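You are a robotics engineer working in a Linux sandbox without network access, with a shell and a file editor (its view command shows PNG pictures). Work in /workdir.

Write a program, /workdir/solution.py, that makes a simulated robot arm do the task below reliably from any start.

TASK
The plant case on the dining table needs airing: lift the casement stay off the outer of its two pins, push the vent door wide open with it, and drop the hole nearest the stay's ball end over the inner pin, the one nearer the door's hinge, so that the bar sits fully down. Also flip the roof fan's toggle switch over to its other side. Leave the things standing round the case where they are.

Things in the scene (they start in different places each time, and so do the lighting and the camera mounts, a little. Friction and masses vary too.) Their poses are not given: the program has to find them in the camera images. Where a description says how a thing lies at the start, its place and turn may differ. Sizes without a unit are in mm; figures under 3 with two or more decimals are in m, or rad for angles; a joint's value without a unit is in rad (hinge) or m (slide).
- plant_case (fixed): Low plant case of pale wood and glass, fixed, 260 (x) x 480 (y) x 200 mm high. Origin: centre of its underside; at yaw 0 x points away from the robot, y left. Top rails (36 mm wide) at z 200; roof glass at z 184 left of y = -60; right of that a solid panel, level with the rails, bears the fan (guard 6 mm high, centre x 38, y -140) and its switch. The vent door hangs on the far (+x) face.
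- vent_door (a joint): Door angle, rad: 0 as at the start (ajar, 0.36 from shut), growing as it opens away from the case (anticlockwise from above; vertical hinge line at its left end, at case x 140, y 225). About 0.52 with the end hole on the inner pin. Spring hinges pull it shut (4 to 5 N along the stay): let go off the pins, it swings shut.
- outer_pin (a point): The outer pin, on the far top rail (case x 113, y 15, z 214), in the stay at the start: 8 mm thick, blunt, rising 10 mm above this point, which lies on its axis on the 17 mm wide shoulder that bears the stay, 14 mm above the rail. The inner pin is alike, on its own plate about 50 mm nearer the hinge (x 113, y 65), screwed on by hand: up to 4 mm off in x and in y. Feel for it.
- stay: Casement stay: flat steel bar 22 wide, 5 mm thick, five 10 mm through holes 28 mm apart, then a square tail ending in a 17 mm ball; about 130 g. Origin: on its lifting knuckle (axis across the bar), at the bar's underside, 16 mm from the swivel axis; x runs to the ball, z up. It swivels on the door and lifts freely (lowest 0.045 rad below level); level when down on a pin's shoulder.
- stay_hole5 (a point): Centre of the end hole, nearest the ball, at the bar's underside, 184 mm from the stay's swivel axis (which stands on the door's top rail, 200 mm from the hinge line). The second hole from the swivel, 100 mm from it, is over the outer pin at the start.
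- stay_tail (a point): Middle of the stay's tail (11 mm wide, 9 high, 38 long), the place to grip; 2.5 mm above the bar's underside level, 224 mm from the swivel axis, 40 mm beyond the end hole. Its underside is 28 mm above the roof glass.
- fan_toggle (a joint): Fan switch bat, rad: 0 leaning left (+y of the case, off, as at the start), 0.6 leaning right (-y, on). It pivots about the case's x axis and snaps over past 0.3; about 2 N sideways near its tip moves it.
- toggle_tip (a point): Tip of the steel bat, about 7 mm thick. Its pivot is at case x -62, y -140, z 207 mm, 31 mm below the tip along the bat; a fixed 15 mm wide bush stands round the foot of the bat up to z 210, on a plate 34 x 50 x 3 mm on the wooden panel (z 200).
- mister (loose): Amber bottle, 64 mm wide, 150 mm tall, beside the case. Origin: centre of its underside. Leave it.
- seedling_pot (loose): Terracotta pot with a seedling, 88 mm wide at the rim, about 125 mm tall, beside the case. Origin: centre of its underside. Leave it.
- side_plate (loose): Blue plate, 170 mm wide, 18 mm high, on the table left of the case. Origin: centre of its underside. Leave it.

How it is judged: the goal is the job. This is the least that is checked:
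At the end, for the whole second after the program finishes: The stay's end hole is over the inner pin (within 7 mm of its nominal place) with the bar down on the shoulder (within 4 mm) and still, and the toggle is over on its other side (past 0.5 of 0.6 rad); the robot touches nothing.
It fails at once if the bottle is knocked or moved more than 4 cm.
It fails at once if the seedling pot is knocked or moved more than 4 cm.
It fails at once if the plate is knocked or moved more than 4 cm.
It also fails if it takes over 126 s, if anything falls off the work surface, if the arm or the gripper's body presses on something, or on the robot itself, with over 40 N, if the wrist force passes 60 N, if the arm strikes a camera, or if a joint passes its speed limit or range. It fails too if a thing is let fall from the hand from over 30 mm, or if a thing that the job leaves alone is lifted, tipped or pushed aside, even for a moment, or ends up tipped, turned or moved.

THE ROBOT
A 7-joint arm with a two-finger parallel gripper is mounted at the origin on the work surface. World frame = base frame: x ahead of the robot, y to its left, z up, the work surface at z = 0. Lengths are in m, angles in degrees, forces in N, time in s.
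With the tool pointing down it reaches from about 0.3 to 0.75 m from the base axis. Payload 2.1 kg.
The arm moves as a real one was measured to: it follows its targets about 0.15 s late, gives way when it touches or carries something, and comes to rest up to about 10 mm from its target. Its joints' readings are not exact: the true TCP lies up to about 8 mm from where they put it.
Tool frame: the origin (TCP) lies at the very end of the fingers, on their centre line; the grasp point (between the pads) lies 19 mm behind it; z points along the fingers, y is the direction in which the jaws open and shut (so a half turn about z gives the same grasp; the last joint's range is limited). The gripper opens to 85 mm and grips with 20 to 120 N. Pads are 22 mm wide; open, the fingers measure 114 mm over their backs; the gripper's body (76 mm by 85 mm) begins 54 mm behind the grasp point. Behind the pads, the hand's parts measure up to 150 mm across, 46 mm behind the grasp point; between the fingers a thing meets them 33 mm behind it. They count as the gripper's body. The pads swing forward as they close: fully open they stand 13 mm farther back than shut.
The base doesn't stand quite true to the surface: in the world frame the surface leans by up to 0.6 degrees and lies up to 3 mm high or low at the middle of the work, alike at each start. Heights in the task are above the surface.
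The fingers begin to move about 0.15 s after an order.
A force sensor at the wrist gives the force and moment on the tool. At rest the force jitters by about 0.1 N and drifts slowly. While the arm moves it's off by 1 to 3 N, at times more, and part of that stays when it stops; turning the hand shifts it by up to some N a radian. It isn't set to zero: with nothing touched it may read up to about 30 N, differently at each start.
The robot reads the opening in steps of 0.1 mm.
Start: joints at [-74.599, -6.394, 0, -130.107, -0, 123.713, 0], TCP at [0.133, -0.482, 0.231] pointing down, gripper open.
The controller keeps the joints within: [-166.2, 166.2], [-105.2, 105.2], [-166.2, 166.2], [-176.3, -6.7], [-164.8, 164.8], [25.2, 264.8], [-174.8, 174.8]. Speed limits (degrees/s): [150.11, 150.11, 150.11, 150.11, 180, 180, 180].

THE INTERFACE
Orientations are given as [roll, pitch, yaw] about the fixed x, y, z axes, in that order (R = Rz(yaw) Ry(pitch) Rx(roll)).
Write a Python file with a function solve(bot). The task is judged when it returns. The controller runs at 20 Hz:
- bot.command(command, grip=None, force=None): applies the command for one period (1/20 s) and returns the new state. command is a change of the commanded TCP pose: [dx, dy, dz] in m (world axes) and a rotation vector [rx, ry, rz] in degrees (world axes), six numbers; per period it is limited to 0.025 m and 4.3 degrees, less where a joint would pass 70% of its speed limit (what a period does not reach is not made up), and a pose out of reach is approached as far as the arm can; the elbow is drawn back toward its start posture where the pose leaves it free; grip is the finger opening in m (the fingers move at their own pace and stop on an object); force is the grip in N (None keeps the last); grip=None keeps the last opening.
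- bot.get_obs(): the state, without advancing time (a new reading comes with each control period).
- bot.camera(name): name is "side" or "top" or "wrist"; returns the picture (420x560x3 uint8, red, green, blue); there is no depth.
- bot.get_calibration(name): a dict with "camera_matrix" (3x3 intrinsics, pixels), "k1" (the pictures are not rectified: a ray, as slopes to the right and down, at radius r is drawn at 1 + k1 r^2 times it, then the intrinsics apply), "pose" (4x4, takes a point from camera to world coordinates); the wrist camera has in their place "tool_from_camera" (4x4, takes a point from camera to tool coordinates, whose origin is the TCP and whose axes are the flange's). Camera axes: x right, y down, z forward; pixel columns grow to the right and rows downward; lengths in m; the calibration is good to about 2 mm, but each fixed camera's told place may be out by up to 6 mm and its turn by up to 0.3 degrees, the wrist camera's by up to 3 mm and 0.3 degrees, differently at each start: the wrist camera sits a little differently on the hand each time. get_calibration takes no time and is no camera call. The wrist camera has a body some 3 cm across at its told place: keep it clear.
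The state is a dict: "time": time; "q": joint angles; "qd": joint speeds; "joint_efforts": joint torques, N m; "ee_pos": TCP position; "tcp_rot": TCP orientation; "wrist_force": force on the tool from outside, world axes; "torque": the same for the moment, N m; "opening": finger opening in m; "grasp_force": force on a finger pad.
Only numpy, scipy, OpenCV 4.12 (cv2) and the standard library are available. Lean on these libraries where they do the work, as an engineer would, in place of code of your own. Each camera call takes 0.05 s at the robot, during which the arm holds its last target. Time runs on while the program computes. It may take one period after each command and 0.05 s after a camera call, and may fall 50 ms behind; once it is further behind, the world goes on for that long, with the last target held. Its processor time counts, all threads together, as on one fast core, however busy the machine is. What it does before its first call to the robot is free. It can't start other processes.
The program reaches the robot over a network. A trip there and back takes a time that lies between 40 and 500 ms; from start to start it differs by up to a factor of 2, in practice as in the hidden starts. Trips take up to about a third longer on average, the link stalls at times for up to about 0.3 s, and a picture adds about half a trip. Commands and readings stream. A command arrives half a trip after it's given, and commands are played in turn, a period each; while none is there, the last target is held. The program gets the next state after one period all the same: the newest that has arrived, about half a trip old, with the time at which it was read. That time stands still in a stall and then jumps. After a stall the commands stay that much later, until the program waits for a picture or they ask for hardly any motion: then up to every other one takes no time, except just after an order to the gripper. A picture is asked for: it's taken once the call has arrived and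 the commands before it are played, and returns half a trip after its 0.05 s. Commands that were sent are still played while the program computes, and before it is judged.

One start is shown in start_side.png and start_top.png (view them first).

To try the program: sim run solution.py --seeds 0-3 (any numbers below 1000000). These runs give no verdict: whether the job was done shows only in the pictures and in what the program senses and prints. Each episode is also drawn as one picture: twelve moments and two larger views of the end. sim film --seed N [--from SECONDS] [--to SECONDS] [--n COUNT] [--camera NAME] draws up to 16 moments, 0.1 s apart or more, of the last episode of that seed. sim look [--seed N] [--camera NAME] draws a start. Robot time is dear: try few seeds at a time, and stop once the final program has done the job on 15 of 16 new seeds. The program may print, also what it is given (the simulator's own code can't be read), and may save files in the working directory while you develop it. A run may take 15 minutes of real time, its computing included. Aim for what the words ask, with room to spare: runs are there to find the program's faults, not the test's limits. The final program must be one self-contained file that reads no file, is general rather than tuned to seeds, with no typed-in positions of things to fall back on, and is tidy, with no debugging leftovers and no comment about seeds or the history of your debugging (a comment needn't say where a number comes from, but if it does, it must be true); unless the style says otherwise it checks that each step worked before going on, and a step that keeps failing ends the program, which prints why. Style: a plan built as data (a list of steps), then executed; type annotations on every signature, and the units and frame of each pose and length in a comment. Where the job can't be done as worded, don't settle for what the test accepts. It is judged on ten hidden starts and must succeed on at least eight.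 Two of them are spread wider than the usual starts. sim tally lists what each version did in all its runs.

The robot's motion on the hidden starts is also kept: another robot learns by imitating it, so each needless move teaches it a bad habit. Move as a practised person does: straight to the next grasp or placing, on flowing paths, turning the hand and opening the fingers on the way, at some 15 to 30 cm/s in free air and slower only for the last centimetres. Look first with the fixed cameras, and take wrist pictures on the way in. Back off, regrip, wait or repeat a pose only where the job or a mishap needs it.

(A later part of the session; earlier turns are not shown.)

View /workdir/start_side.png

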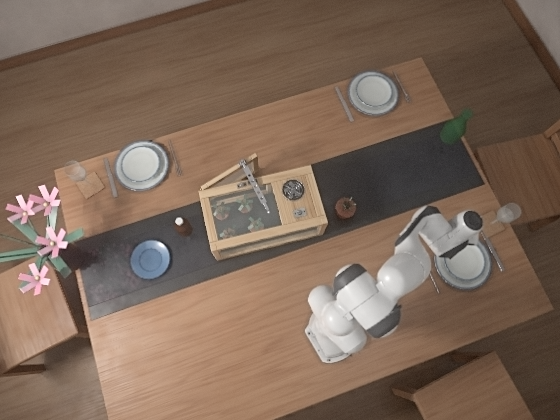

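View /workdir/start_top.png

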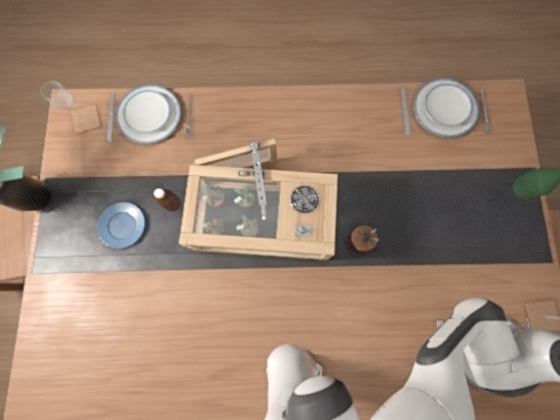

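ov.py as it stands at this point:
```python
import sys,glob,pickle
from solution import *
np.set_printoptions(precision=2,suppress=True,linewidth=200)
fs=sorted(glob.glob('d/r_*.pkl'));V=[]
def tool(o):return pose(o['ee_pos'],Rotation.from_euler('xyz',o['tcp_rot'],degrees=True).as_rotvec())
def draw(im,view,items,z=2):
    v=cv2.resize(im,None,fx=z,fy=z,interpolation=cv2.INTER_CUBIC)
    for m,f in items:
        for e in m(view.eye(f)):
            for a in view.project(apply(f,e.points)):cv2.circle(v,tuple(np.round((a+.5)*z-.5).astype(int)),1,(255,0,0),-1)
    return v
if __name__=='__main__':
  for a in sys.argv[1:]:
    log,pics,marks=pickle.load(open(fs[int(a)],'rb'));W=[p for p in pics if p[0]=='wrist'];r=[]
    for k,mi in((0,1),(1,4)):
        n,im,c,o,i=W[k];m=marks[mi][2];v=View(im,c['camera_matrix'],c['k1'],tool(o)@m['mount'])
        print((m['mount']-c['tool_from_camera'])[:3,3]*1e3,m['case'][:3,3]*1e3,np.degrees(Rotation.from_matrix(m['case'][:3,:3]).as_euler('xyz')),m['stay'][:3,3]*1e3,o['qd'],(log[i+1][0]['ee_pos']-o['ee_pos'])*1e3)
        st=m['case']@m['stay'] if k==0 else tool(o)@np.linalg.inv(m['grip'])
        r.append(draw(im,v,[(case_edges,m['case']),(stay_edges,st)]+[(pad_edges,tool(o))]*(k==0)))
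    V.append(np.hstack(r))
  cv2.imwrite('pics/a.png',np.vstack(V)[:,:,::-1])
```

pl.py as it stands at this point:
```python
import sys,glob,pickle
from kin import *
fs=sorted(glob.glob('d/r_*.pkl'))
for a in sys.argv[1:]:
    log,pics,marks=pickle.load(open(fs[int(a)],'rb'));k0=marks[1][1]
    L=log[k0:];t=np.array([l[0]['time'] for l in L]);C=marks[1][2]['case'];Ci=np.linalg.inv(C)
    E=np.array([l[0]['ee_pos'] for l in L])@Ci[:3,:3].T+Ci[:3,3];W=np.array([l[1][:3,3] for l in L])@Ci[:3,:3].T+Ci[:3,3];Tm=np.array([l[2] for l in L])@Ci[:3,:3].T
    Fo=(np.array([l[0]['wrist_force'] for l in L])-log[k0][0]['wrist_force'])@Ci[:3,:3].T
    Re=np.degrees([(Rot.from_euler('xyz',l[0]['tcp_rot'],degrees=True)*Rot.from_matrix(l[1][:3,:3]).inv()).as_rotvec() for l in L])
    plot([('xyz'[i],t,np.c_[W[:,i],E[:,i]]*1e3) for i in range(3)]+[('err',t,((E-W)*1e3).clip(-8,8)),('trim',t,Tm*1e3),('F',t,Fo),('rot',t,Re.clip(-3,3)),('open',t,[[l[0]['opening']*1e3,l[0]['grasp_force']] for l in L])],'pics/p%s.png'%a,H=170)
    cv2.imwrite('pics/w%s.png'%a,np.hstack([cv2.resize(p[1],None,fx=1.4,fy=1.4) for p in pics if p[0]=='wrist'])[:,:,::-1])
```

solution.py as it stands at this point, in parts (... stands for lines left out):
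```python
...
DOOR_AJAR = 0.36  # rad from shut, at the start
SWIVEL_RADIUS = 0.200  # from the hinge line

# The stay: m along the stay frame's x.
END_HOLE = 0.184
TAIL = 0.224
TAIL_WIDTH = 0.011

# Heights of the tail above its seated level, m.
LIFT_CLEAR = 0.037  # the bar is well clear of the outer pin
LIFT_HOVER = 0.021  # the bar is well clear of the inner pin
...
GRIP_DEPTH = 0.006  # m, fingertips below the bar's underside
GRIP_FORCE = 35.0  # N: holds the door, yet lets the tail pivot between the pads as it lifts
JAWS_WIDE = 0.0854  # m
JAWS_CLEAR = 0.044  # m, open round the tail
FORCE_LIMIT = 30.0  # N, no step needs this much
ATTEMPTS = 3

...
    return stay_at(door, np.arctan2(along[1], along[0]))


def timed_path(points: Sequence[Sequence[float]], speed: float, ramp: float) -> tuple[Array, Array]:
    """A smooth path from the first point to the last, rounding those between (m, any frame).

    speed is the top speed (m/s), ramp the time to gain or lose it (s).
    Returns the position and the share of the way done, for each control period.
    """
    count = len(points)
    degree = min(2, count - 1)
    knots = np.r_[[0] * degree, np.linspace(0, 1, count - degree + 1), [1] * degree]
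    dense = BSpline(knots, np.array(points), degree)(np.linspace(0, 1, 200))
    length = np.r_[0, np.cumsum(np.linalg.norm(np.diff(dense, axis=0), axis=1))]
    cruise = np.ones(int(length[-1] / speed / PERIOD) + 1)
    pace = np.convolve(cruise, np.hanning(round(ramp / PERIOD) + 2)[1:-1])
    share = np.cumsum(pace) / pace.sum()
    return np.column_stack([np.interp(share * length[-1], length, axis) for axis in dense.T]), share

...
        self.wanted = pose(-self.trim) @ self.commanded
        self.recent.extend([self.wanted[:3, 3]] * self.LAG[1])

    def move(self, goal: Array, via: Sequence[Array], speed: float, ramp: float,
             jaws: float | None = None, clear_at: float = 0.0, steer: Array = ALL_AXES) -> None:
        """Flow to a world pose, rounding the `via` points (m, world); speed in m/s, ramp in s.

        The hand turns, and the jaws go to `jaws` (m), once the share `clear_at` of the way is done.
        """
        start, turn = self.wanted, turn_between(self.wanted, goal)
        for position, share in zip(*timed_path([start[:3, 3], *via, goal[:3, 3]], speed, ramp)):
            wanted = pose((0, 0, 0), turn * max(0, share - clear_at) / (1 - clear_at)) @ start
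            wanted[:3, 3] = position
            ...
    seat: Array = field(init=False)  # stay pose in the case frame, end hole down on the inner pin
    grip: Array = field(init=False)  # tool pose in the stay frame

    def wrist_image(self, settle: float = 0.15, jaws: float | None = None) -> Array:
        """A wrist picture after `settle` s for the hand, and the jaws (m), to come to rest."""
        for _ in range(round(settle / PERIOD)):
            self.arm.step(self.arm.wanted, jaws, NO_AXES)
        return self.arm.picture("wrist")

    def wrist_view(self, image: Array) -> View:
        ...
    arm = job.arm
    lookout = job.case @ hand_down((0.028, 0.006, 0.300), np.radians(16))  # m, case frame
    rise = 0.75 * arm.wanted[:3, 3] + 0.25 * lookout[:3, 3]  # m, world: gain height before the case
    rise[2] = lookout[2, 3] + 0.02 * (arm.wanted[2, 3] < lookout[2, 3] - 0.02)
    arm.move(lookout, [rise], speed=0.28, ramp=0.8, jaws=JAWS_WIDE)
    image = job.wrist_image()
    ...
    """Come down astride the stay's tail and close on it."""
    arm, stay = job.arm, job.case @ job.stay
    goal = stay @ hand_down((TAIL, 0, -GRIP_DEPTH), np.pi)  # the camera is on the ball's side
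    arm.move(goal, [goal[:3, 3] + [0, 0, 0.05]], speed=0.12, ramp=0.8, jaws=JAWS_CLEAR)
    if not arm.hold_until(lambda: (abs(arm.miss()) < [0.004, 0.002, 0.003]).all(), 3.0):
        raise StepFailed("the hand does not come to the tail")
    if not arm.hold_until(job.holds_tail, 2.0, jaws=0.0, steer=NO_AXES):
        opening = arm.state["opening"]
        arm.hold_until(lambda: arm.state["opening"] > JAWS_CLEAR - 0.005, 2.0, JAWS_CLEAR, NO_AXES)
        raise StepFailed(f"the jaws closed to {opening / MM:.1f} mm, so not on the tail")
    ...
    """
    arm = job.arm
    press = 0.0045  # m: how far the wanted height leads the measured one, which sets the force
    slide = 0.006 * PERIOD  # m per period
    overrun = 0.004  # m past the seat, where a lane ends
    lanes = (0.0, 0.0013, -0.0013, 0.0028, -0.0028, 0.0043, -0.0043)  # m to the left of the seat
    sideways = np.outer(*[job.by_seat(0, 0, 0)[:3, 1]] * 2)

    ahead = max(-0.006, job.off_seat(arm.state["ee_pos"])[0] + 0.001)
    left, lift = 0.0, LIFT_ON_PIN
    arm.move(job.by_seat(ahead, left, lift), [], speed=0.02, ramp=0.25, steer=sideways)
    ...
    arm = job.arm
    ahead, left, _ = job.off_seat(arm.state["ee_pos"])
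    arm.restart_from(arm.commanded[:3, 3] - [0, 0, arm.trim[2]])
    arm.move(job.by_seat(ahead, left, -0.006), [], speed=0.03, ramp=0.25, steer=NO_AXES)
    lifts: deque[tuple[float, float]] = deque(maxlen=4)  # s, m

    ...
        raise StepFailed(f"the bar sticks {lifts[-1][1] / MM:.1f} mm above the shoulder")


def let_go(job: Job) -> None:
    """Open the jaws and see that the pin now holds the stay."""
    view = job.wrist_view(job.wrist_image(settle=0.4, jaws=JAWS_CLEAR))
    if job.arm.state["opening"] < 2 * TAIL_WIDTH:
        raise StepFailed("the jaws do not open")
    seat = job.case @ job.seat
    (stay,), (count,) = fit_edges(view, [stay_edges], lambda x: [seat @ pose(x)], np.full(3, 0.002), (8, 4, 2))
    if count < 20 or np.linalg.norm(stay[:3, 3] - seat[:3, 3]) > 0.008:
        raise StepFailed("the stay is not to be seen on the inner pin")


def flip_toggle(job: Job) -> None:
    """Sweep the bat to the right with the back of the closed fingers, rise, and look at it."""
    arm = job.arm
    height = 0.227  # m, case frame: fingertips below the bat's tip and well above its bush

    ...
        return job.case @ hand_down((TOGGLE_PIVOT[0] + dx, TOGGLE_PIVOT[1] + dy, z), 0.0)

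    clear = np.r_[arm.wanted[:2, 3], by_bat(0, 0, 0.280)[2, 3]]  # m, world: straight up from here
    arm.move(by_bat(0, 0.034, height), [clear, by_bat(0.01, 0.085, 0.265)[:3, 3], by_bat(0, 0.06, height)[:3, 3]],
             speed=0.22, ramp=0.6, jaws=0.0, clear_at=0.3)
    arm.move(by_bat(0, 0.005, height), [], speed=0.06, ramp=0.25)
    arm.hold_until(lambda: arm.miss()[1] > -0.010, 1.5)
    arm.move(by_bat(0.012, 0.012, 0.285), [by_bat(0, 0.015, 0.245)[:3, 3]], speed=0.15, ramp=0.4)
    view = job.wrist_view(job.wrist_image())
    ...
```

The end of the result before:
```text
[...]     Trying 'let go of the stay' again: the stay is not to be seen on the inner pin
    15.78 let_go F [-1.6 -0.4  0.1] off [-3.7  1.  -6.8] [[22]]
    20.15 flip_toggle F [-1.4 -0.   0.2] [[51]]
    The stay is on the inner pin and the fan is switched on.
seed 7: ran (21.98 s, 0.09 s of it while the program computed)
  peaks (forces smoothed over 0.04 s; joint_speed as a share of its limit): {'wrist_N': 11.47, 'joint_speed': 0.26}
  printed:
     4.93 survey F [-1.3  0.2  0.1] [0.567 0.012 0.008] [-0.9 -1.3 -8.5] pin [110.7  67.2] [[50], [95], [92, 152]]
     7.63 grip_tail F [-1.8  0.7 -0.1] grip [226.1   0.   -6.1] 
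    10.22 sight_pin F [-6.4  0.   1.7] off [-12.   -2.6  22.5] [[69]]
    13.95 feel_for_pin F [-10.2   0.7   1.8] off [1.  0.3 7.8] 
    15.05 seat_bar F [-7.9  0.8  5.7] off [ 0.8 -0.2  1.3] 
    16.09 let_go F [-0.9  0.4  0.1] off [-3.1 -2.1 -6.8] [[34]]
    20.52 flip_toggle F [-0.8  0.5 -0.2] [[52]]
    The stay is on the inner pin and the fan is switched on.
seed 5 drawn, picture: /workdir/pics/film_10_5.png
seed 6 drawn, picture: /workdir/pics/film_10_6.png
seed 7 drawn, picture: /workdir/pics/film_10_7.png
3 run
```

View /workdir/pics/p3.png

```bash
cd /workdir; cat > ov2.py <<'E'
from ov import *
for a in sys.argv[1:]:
    log,pics,marks=pickle.load(open(fs[int(a)],'rb'));W=[p for p in pics if p[0]=='wrist'];r=[]
    for n,im,c,o,i in (W[1],W[2],W[-1]):
        name,_,m=[m for m in marks if m[1]>=i][0];v=View(im,c['camera_matrix'],c['k1'],tool(o)@m['mount'])
        st=tool(o)@np.linalg.inv(m['grip']) if 'sight' in name else m['case']@m['seat']
        r.append(draw(im,v,[(case_edges,m['case']),(stay_edges,st)],z=2)[::1])
    V.append(np.hstack([r[0][200:],r[1][200:,250:850],r[2][100:740,300:1120]]))
cv2.imwrite('pics/a.png',np.vstack(V)[:,:,::-1])
E
python3 ov2.py 2 3 4
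```

View /workdir/pics/a.png

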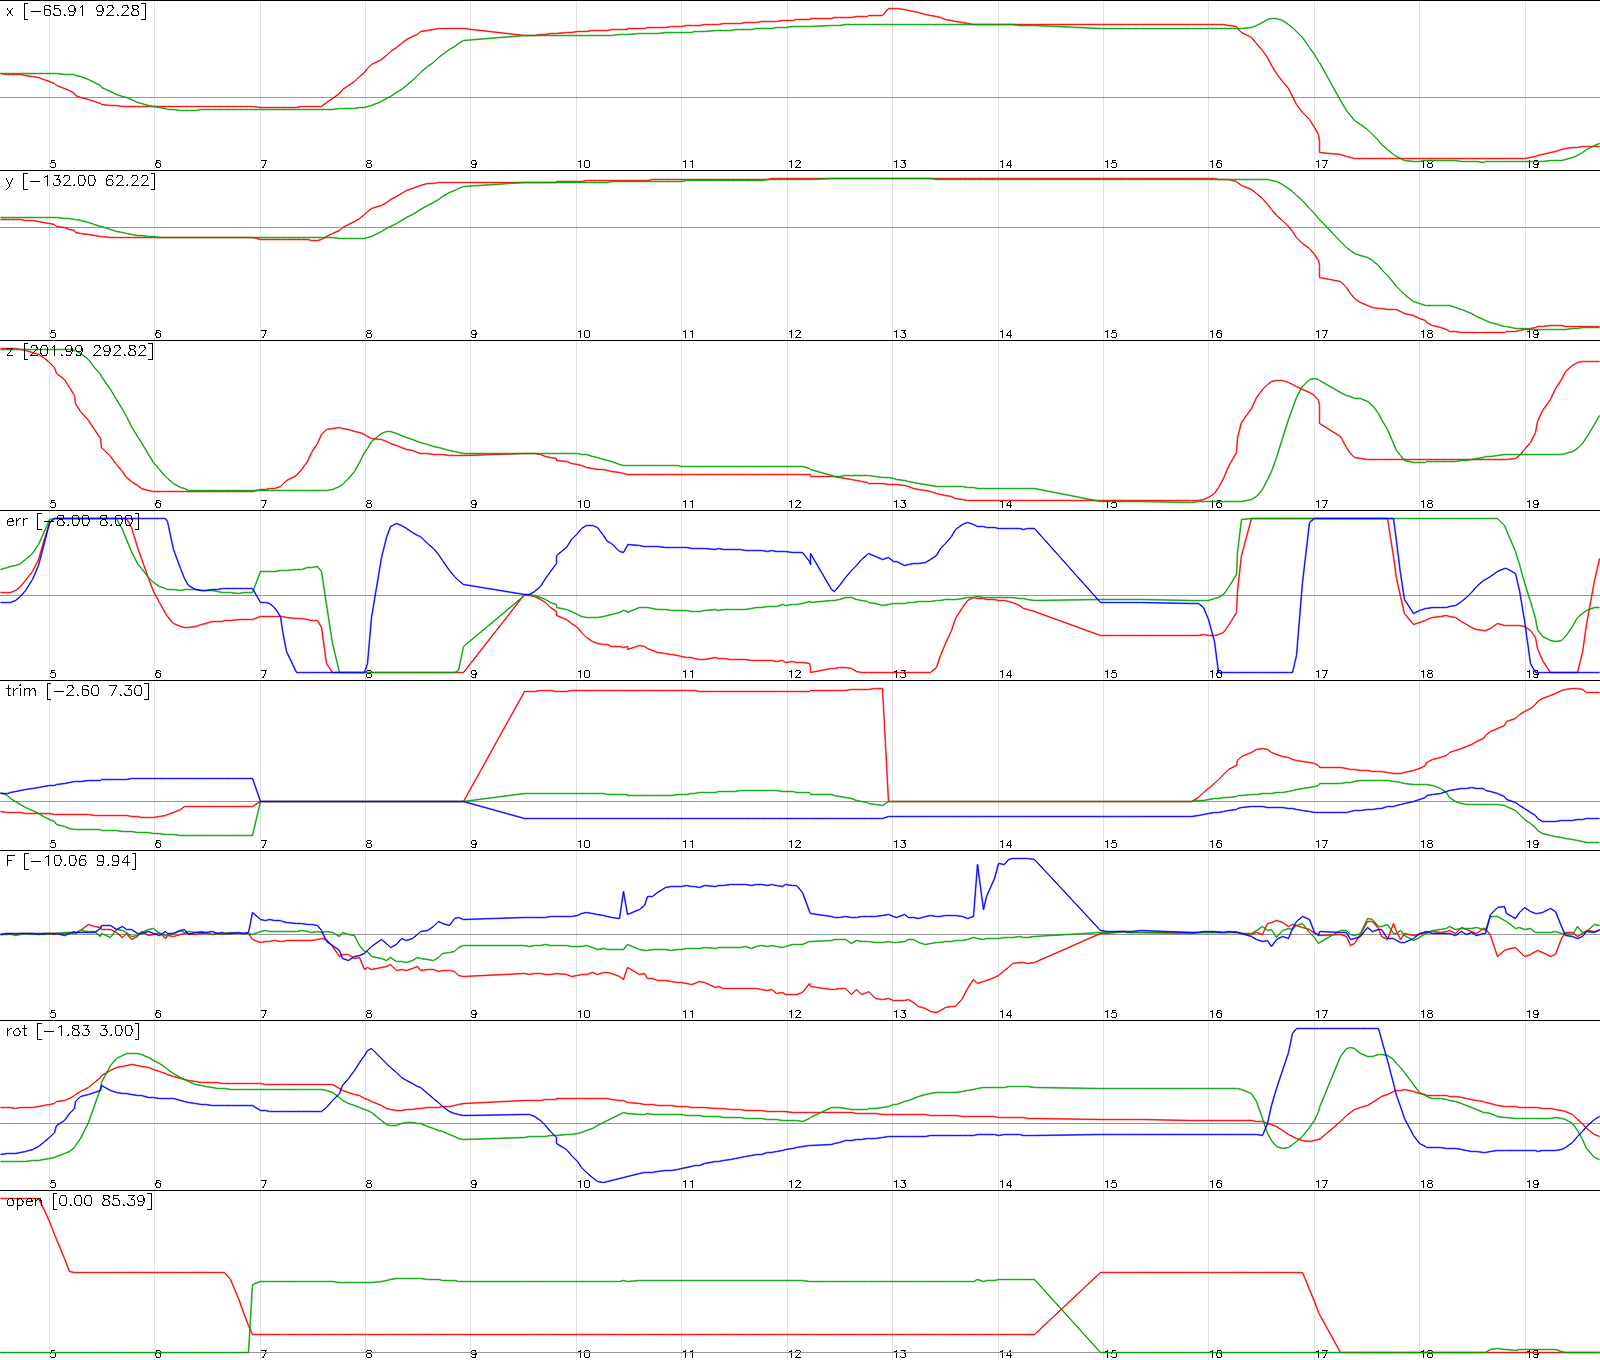

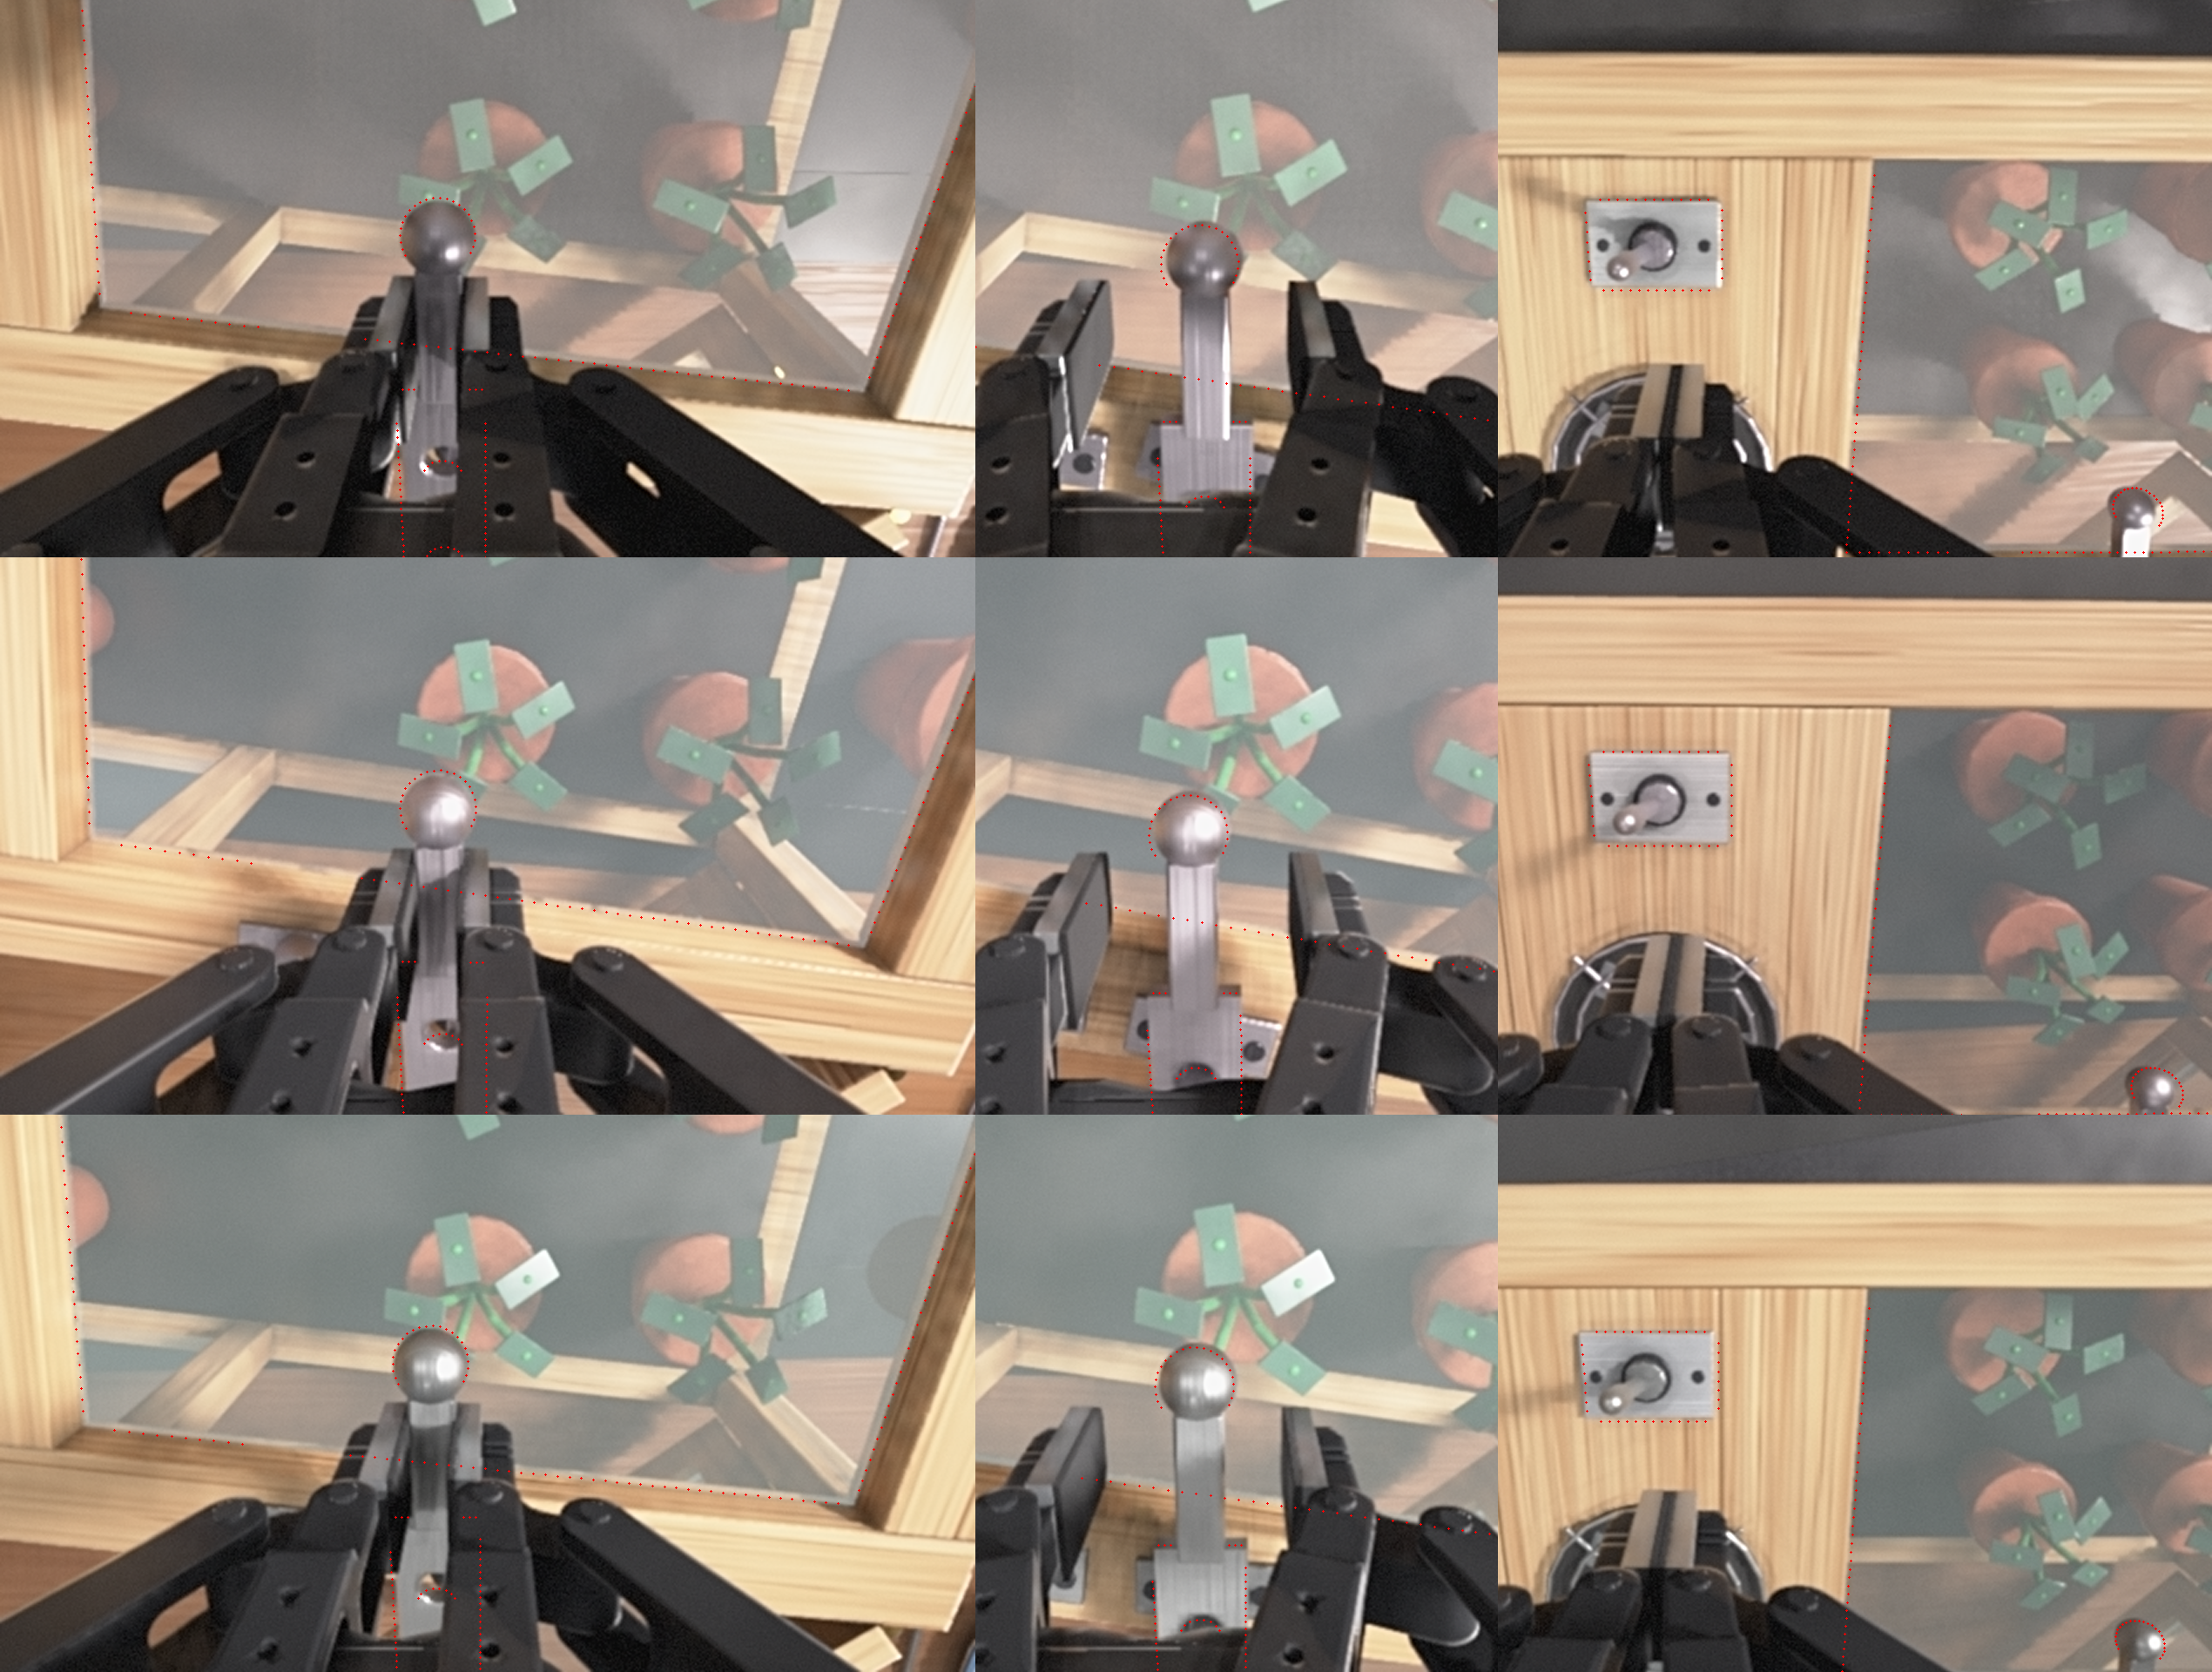

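```bash
cd /workdir; python3 - <<'E'
s=open('/workdir/solution.py').read()
def rep(a,b,n=1):
    global s
    assert s.count(a)>=1,a
    s=s.replace(a,b)
def between(a,b,new):
    global s
    i=s.index(a);j=s.index(b,i) if b else len(s);s=s[:i]+new+s[j:]
between('def timed_path','    count = len(points)','''def timed_path(points: Sequence[Array], speed: float, ramp: float, creep: float) -> tuple[Array, Array]:
    """A smooth path from the first point to the last, rounding those between (m, any frame).

    speed is the top speed (m/s), ramp the time to gain or lose it (s), and the last
    `creep` m are done at CREEP_SPEED.
    Returns the position and the share of the way done, for each control period.
    """
''')
between('    cruise = np.ones','    share = np.cumsum','''    speeds = np.repeat([speed, CREEP_SPEED], [int(max(length[-1] - creep, 0) / speed / PERIOD) + 1,
                                              round(creep / CREEP_SPEED / PERIOD)])
    pace = np.convolve(speeds, np.hanning(round(ramp / PERIOD) + 2)[1:-1])
''')
rep('JAWS_CLEAR = 0.044  # m, open round the tail\n','JAWS_CLEAR = 0.040  # m, open round the tail\nCREEP_SPEED = 0.06  # m/s, for the last centimetres\n')
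rep('''speed: float, ramp: float,
             jaws: float | None = None, clear_at''','''speed: float, ramp: float, creep: float = 0.0,
             jaws: float | None = None, clear_at''')
rep('"""Flow to a world pose, rounding the `via` points (m, world); speed in m/s, ramp in s.','"""Flow to a world pose, rounding the `via` points (m, world), paced as in timed_path.')
rep('goal[:3, 3]], speed, ramp)):','goal[:3, 3]], speed, ramp, creep)):')
between('    def wrist_image','        return self.arm.picture("wrist")','''    def wrist_image(self) -> Array:
        """A wrist picture, once the lagging hand has caught up."""
        for _ in range(3):
            self.arm.step(self.arm.wanted, steer=NO_AXES)
''')
rep('rise[2] = lookout[2, 3] + 0.02 * (arm.wanted[2, 3] < lookout[2, 3] - 0.02)','rise[2] = lookout[2, 3]')
rep('speed=0.12, ramp=0.8, jaws=JAWS_CLEAR)','speed=0.16, ramp=0.5, creep=0.025, jaws=JAWS_CLEAR)')
rep('slide = 0.006 * PERIOD','slide = 0.007 * PERIOD')
rep('ahead = max(-0.006,','ahead = max(-0.004,')
rep('job.by_seat(ahead, left, -0.006), [], speed=0.03','job.by_seat(ahead, left, -0.004), [], speed=0.04')
between('def let_go','def flip_toggle','''def let_go(job: Job) -> None:
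    """Ease off the pressure and open the jaws, until the hand is free of the stay."""
    arm = job.arm
    ahead, left, _ = job.off_seat(arm.wanted[:3, 3])
    arm.move(job.by_seat(ahead, left, 0), [], speed=0.04, ramp=0.15, jaws=JAWS_CLEAR, steer=NO_AXES)

    def free() -> bool:
        return bool(arm.state["opening"] > BAR_WIDTH + 0.004 and np.linalg.norm(arm.force()) < 5)

    if not arm.hold_until(free, 2.0, steer=NO_AXES):
        raise StepFailed("the hand does not come free of the stay")


''')
rep('TAIL_WIDTH = 0.011\n','TAIL_WIDTH = 0.011\nBAR_WIDTH = 0.022\n')
rep('# The stay: m along the stay frame\'s x.','# The stay: m, stay frame; places along x, widths along y.')
rep('''        raise StepFailed("the hand does not come to the tail")
''','''        raise StepFailed("the hand does not come to the tail")
    arm.force_zero = np.array(arm.state["wrist_force"])
''')
between('    arm.move(by_bat(0, 0.034','    arm.hold_until(lambda: arm.miss()','''    via = [clear, by_bat(0.01, 0.085, 0.265)[:3, 3], by_bat(0, 0.06, height)[:3, 3], by_bat(0, 0.03, height)[:3, 3]]
    arm.move(by_bat(0, 0.006, height), via, speed=0.24, ramp=0.5, creep=0.04, jaws=0.0, clear_at=0.3)
''')
rep("arm.hold_until(lambda: arm.miss()[1] > -0.010, 1.5)","arm.hold_until(lambda: arm.miss()[1] > -0.010, 1.5)  # m: far enough for the bat to snap over")
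open('/workdir/solution.py','w').write(s)
E
cat solution.py wrap.txt > dev.py && sim run dev.py --seeds 8-11 | grep -v drawn && python3 pl.py 5 6 7 8
```

```text
seed 8: ran (19.01 s, 0.06 s of it while the program computed)
  peaks (forces smoothed over 0.04 s; joint_speed as a share of its limit): {'wrist_N': 10.01, 'joint_speed': 0.28}
  printed:
     4.71 survey F [2.4 0.7 0.1] [0.524 0.122 0.006] [-0.7 -1.1  7.3] pin [115.8  63.8] [[50], [111], [109, 170]]
     6.78 grip_tail F [-1.  -0.3  1.2] grip [226.1   0.   -6.3] 
     9.14 sight_pin F [-5.5 -2.3  2.3] off [-11.3  -2.   22.3] [[71]]
    11.84 feel_for_pin F [-7.6 -1.9  2. ] off [0.1 0.4 7.8] 
    12.93 seat_bar F [-3.7 -0.8  7.8] off [-1.3  0.2  0.4] 
    13.64 let_go F [-0.2 -0.1  0.1] off [-2.7 -0.5 -1.9] 
    17.60 flip_toggle F [-0.6 -0.5  0.1] [[61]]
    The stay is on the inner pin and the fan is switched on.
seed 9: ran (18.18 s, 0.14 s of it while the program computed)
  peaks (forces smoothed over 0.04 s; joint_speed as a share of its limit): {'wrist_N': 10.53, 'joint_speed': 0.22}
  printed:
     4.30 survey F [-0.9  1.1  0.1] [ 0.551 -0.023  0.008] [-0.9 -0.9  7.2] pin [114.   67.7] [[50], [106], [108, 160]]
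     6.43 grip_tail F [-0.8 -0.1  2.5] grip [225.2   0.   -6.9] 
     8.80 sight_pin F [-5.  -2.1  1.5] off [-12.9  -1.7  21.1] [[73]]
    11.50 feel_for_pin F [-8.6 -2.1  2.8] off [0.6 0.6 7.8] 
    12.40 seat_bar F [-4.1 -0.9  7. ] off [-1.9  0.1  0.9] 
    12.99 let_go F [ 0.  -0.3  0.3] off [-2.6  0.5 -0.6] 
    16.78 flip_toggle F [ 0.1 -0.3  0.2] [[54]]
    The stay is on the inner pin and the fan is switched on.
seed 10: ran (19.98 s, 0.07 s of it while the program computed)
  peaks (forces smoothed over 0.04 s; joint_speed as a share of its limit): {'wrist_N': 11.25, 'joint_speed': 0.24}
  printed:
     4.11 survey F [ 0.5 -0.6 -0.3] [ 0.504 -0.126  0.007] [ -0.9  -1.1 -10.8] pin [113.   61.8] [[50], [121], [118, 149]]
     7.28 grip_tail F [0.9 0.6 0.2] grip [226.    0.   -5.8] 
     9.82 sight_pin F [-5.8 -0.6  1.8] off [-13.4  -1.7  22.4] [[72]]
    12.74 feel_for_pin F [-8.8  0.8  2.7] off [-0.1  0.8  7.9] 
    13.81 seat_bar F [-4.5 -0.2  7.7] off [-2.   0.9  1.1] 
    14.54 let_go F [-0.2 -0.2 -0.2] off [-3.1  1.7 -1.3] 
    18.57 flip_toggle F [-0.  -0.2 -0.3] [[52]]
    The stay is on the inner pin and the fan is switched on.
seed 11: ran (18.06 s, 0.08 s of it while the program computed)
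  peaks (forces smoothed over 0.04 s; joint_speed as a share of its limit): {'wrist_N': 10.03, 'joint_speed': 0.27}
  printed:
     4.17 survey F [0.6 0.4 0. ] [ 0.527 -0.059  0.007] [ -0.5  -1.4 -14.3] pin [109.5  67.8] [[50], [112], [110, 168]]
     6.31 grip_tail F [-0.6  0.3  1.9] grip [226.    0.   -6.3] 
     8.64 sight_pin F [-5.2  0.4  1.8] off [-12.3  -1.1  22.2] [[81]]
    11.51 feel_for_pin F [-7.5  2.1  2.2] off [1.  0.6 7.3] 
    12.41 seat_bar F [-3.9  0.8  7.8] off [-1.1  0.4  0.7] 
    12.91 let_go F [-0.1  0.4  0.2] off [-2.2 -0.  -1.4] 
    16.65 flip_toggle F [ 0.2  0.4 -0.1] [[57]]
    The stay is on the inner pin and the fan is switched on.
4 run
```

View /workdir/pics/p7.png

```bash
cd /workdir; cat > an.py <<'E'
from ov import *
import solution as S
T=[]
for a in range(int(sys.argv[1]),len(fs)):
    log,pics,marks=pickle.load(open(fs[a],'rb'));M={m[0]:m for m in marks};m=marks[-1][2]
    if 'flip' not in marks[-1][0]:print(a,'stopped');continue
    n,im,c,o,i=pics[-1];v=View(with_warmth(im),c['camera_matrix'],c['k1'],tool(o)@m['mount']);Ci=np.linalg.inv(m['case'])
    L=log[marks[-2][1]:];P=(apply(Ci,np.array([l[0]['ee_pos'] for l in L]))-[-.062,-.14,0])*1e3;F=np.array([l[0]['wrist_force']-L[0][0]['wrist_force'] for l in L])
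    k=np.argmax(P[:,1]<26);kk=P[:,1].argmin()
    ac=np.linspace(-3.5,3.5,15)*MM;disc=np.hypot(ac[:,None],ac)<=ac[-1];tx=[]
    for lean in(-.3,.3):
        x,y,z=TOGGLE_PIVOT+TOGGLE_LENGTH*np.array([0,np.sin(lean),np.cos(lean)]);tx.append(np.hypot(*np.gradient(v.plan(m['case'],x+ac,y+ac,z)@BRIGHTER))[disc].mean())
    ms=M["seat the bar"][2];D=(apply(np.linalg.inv(ms['case']),np.array([l[0]['ee_pos'] for l in L])))*1e3;k2=np.argmax(D[:,2]>228)
    g=M["grip the stay's tail"];Lc=log[g[1]:M["sight the inner pin"][1]];G=apply(np.linalg.inv(g[2]['case']@g[2]['stay']),np.array([l[0]['ee_pos'] for l in Lc]))*1e3-g[2]['grip'][:3,3]*1e3
    k3=np.argmax(np.hypot(G[:,0],G[:,1])>4)
    print(a,'touch',P[k],'deepest',P[kk],'minz',P[P[:,1]<60,2].min().round(1),'F',np.linalg.norm(F,axis=1).max().round(1),'tex',np.round(tx,1),'rise drift',D[k2,:2]-D[0,:2],'lift at 4mm',G[k3,2].round(1),G[:,2].max().round(1),'Fz',min(l[0]['wrist_force'][2]-log[marks[1][1]][0]['wrist_force'][2] for l in Lc).round(1))
    cv2.circle(im,tuple(v.project(apply(m['case']@m['seat'],np.array([.249,0,.0025]))).round().astype(int)),14,(255,0,0));T.append(im[60:,130:])
T+=[T[0]*0]*(-len(T)%4);cv2.imwrite('pics/a.png',np.vstack([np.hstack(T[i:i+4]) for i in range(0,len(T),4)])[:,:,::-1])
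E
python3 an.py 2
```

View /workdir/pics/a.png

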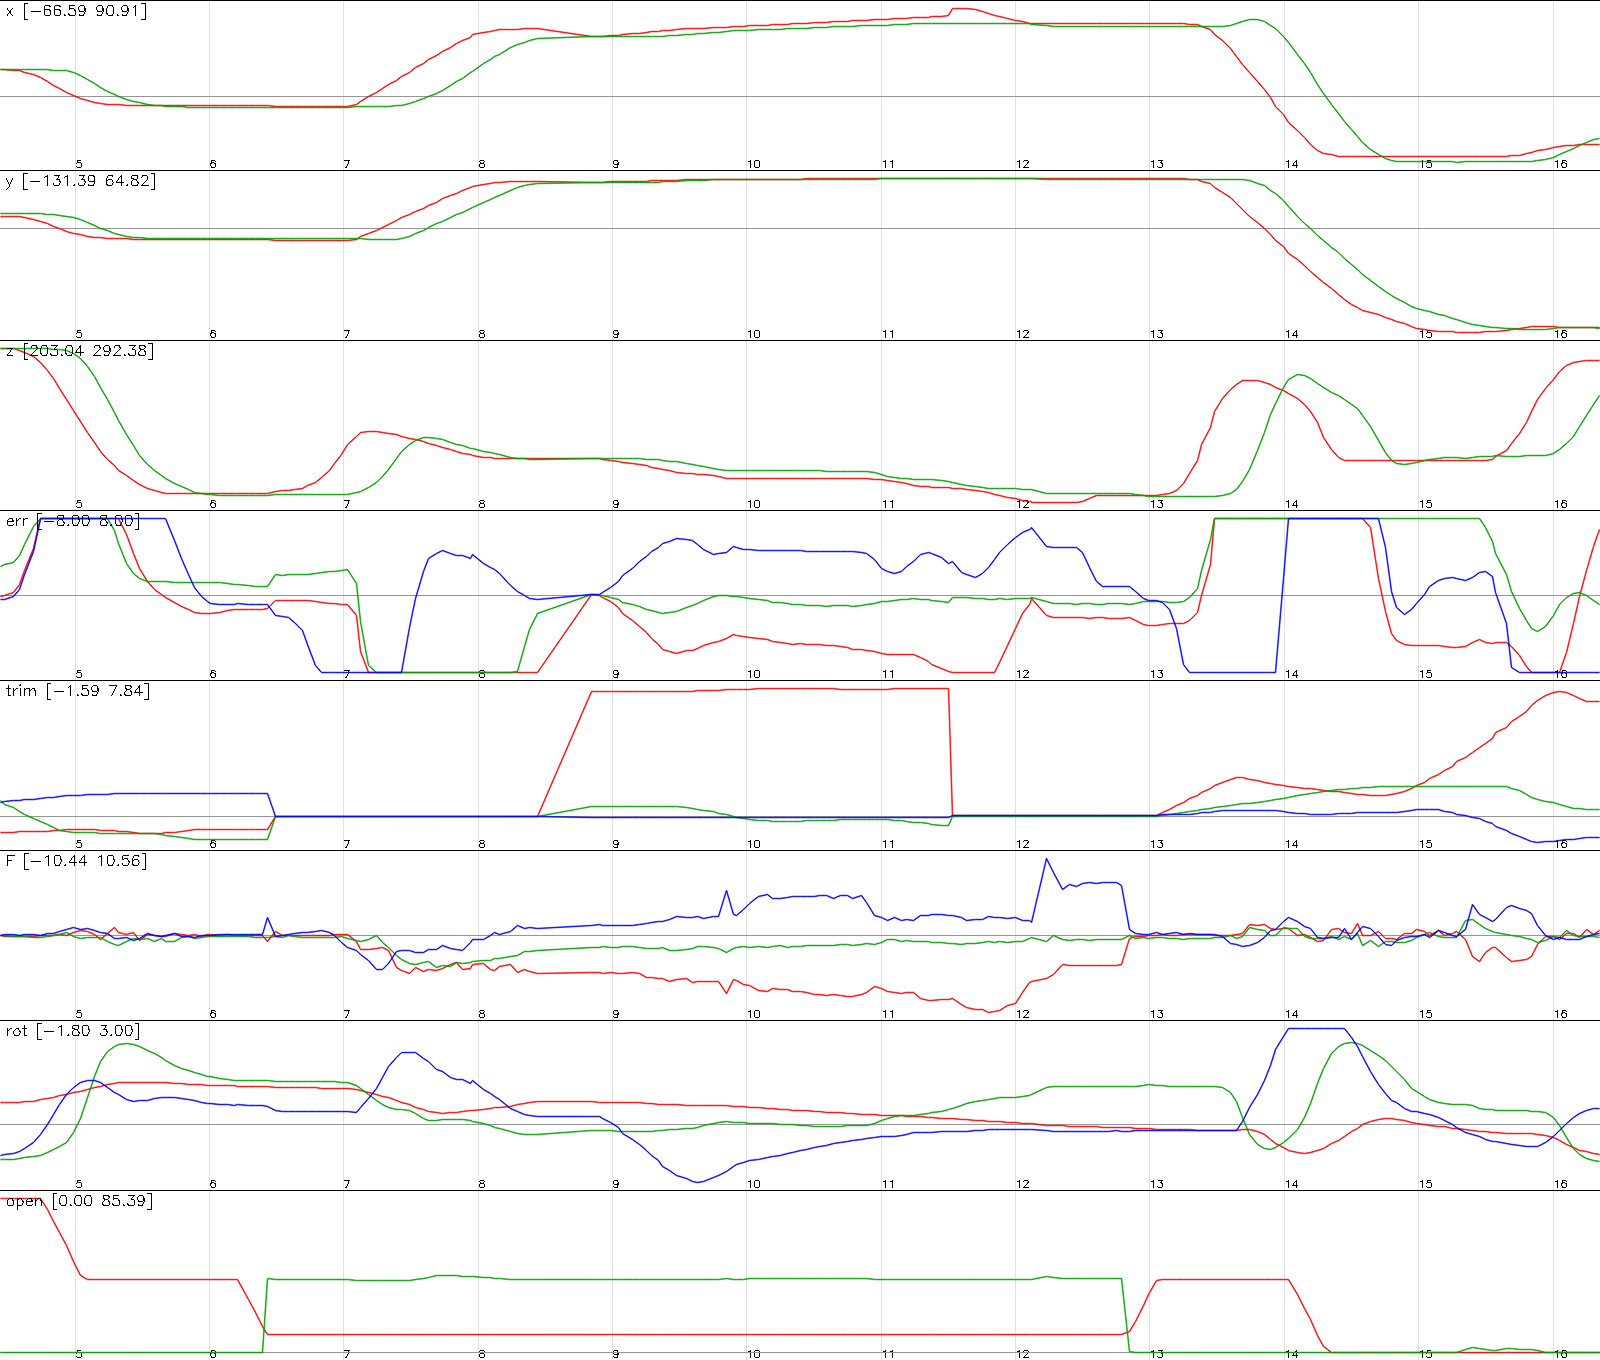

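```text
2 touch [ -1.59  24.11 223.53] deepest [ -0.82  10.82 226.68] minz 222.3 F 4.0 tex [22.2  7.7] rise drift [ 9.2  -2.72] lift at 4mm 31.1 35.1 Fz -4.2
3 touch [ -4.29  24.44 228.91] deepest [ -2.98  11.21 230.42] minz 225.6 F 4.9 tex [17.6  7.2] rise drift [10.3  -3.11] lift at 4mm 28.7 34.8 Fz -3.4
4 touch [ -0.18  21.48 227.2 ] deepest [ -0.35  10.22 229.03] minz 223.6 F 5.3 tex [19.9  4.1] rise drift [ 8.71 -2.08] lift at 4mm 32.6 35.6 Fz -3.9
5 touch [ -4.48  24.24 227.95] deepest [ 13.93  13.37 247.53] minz 224.5 F 3.9 tex [18.9  7. ] rise drift [ 8.33 -3.4 ] lift at 4mm 26.6 33.7 Fz -4.0
6 touch [ -0.99  24.87 221.27] deepest [  0.04  13.38 223.83] minz 220.1 F 4.2 tex [15.9  9.2] rise drift [ 7.99 -1.27] lift at 4mm 28.9 34.7 Fz -4.0
7 touch [ -5.08  25.93 228.65] deepest [ -3.96  11.37 229.81] minz 224.8 F 5.4 tex [15.6  5.2] rise drift [ 7.78 -4.89] lift at 4mm 29.6 33.6 Fz -4.7
8 touch [ -1.41  22.93 222.21] deepest [  0.7   14.19 225.79] minz 220.7 F 3.9 tex [20.  10.8] rise drift [ 7.18 -2.24] lift at 4mm 30.0 35.1 Fz -4.3
```

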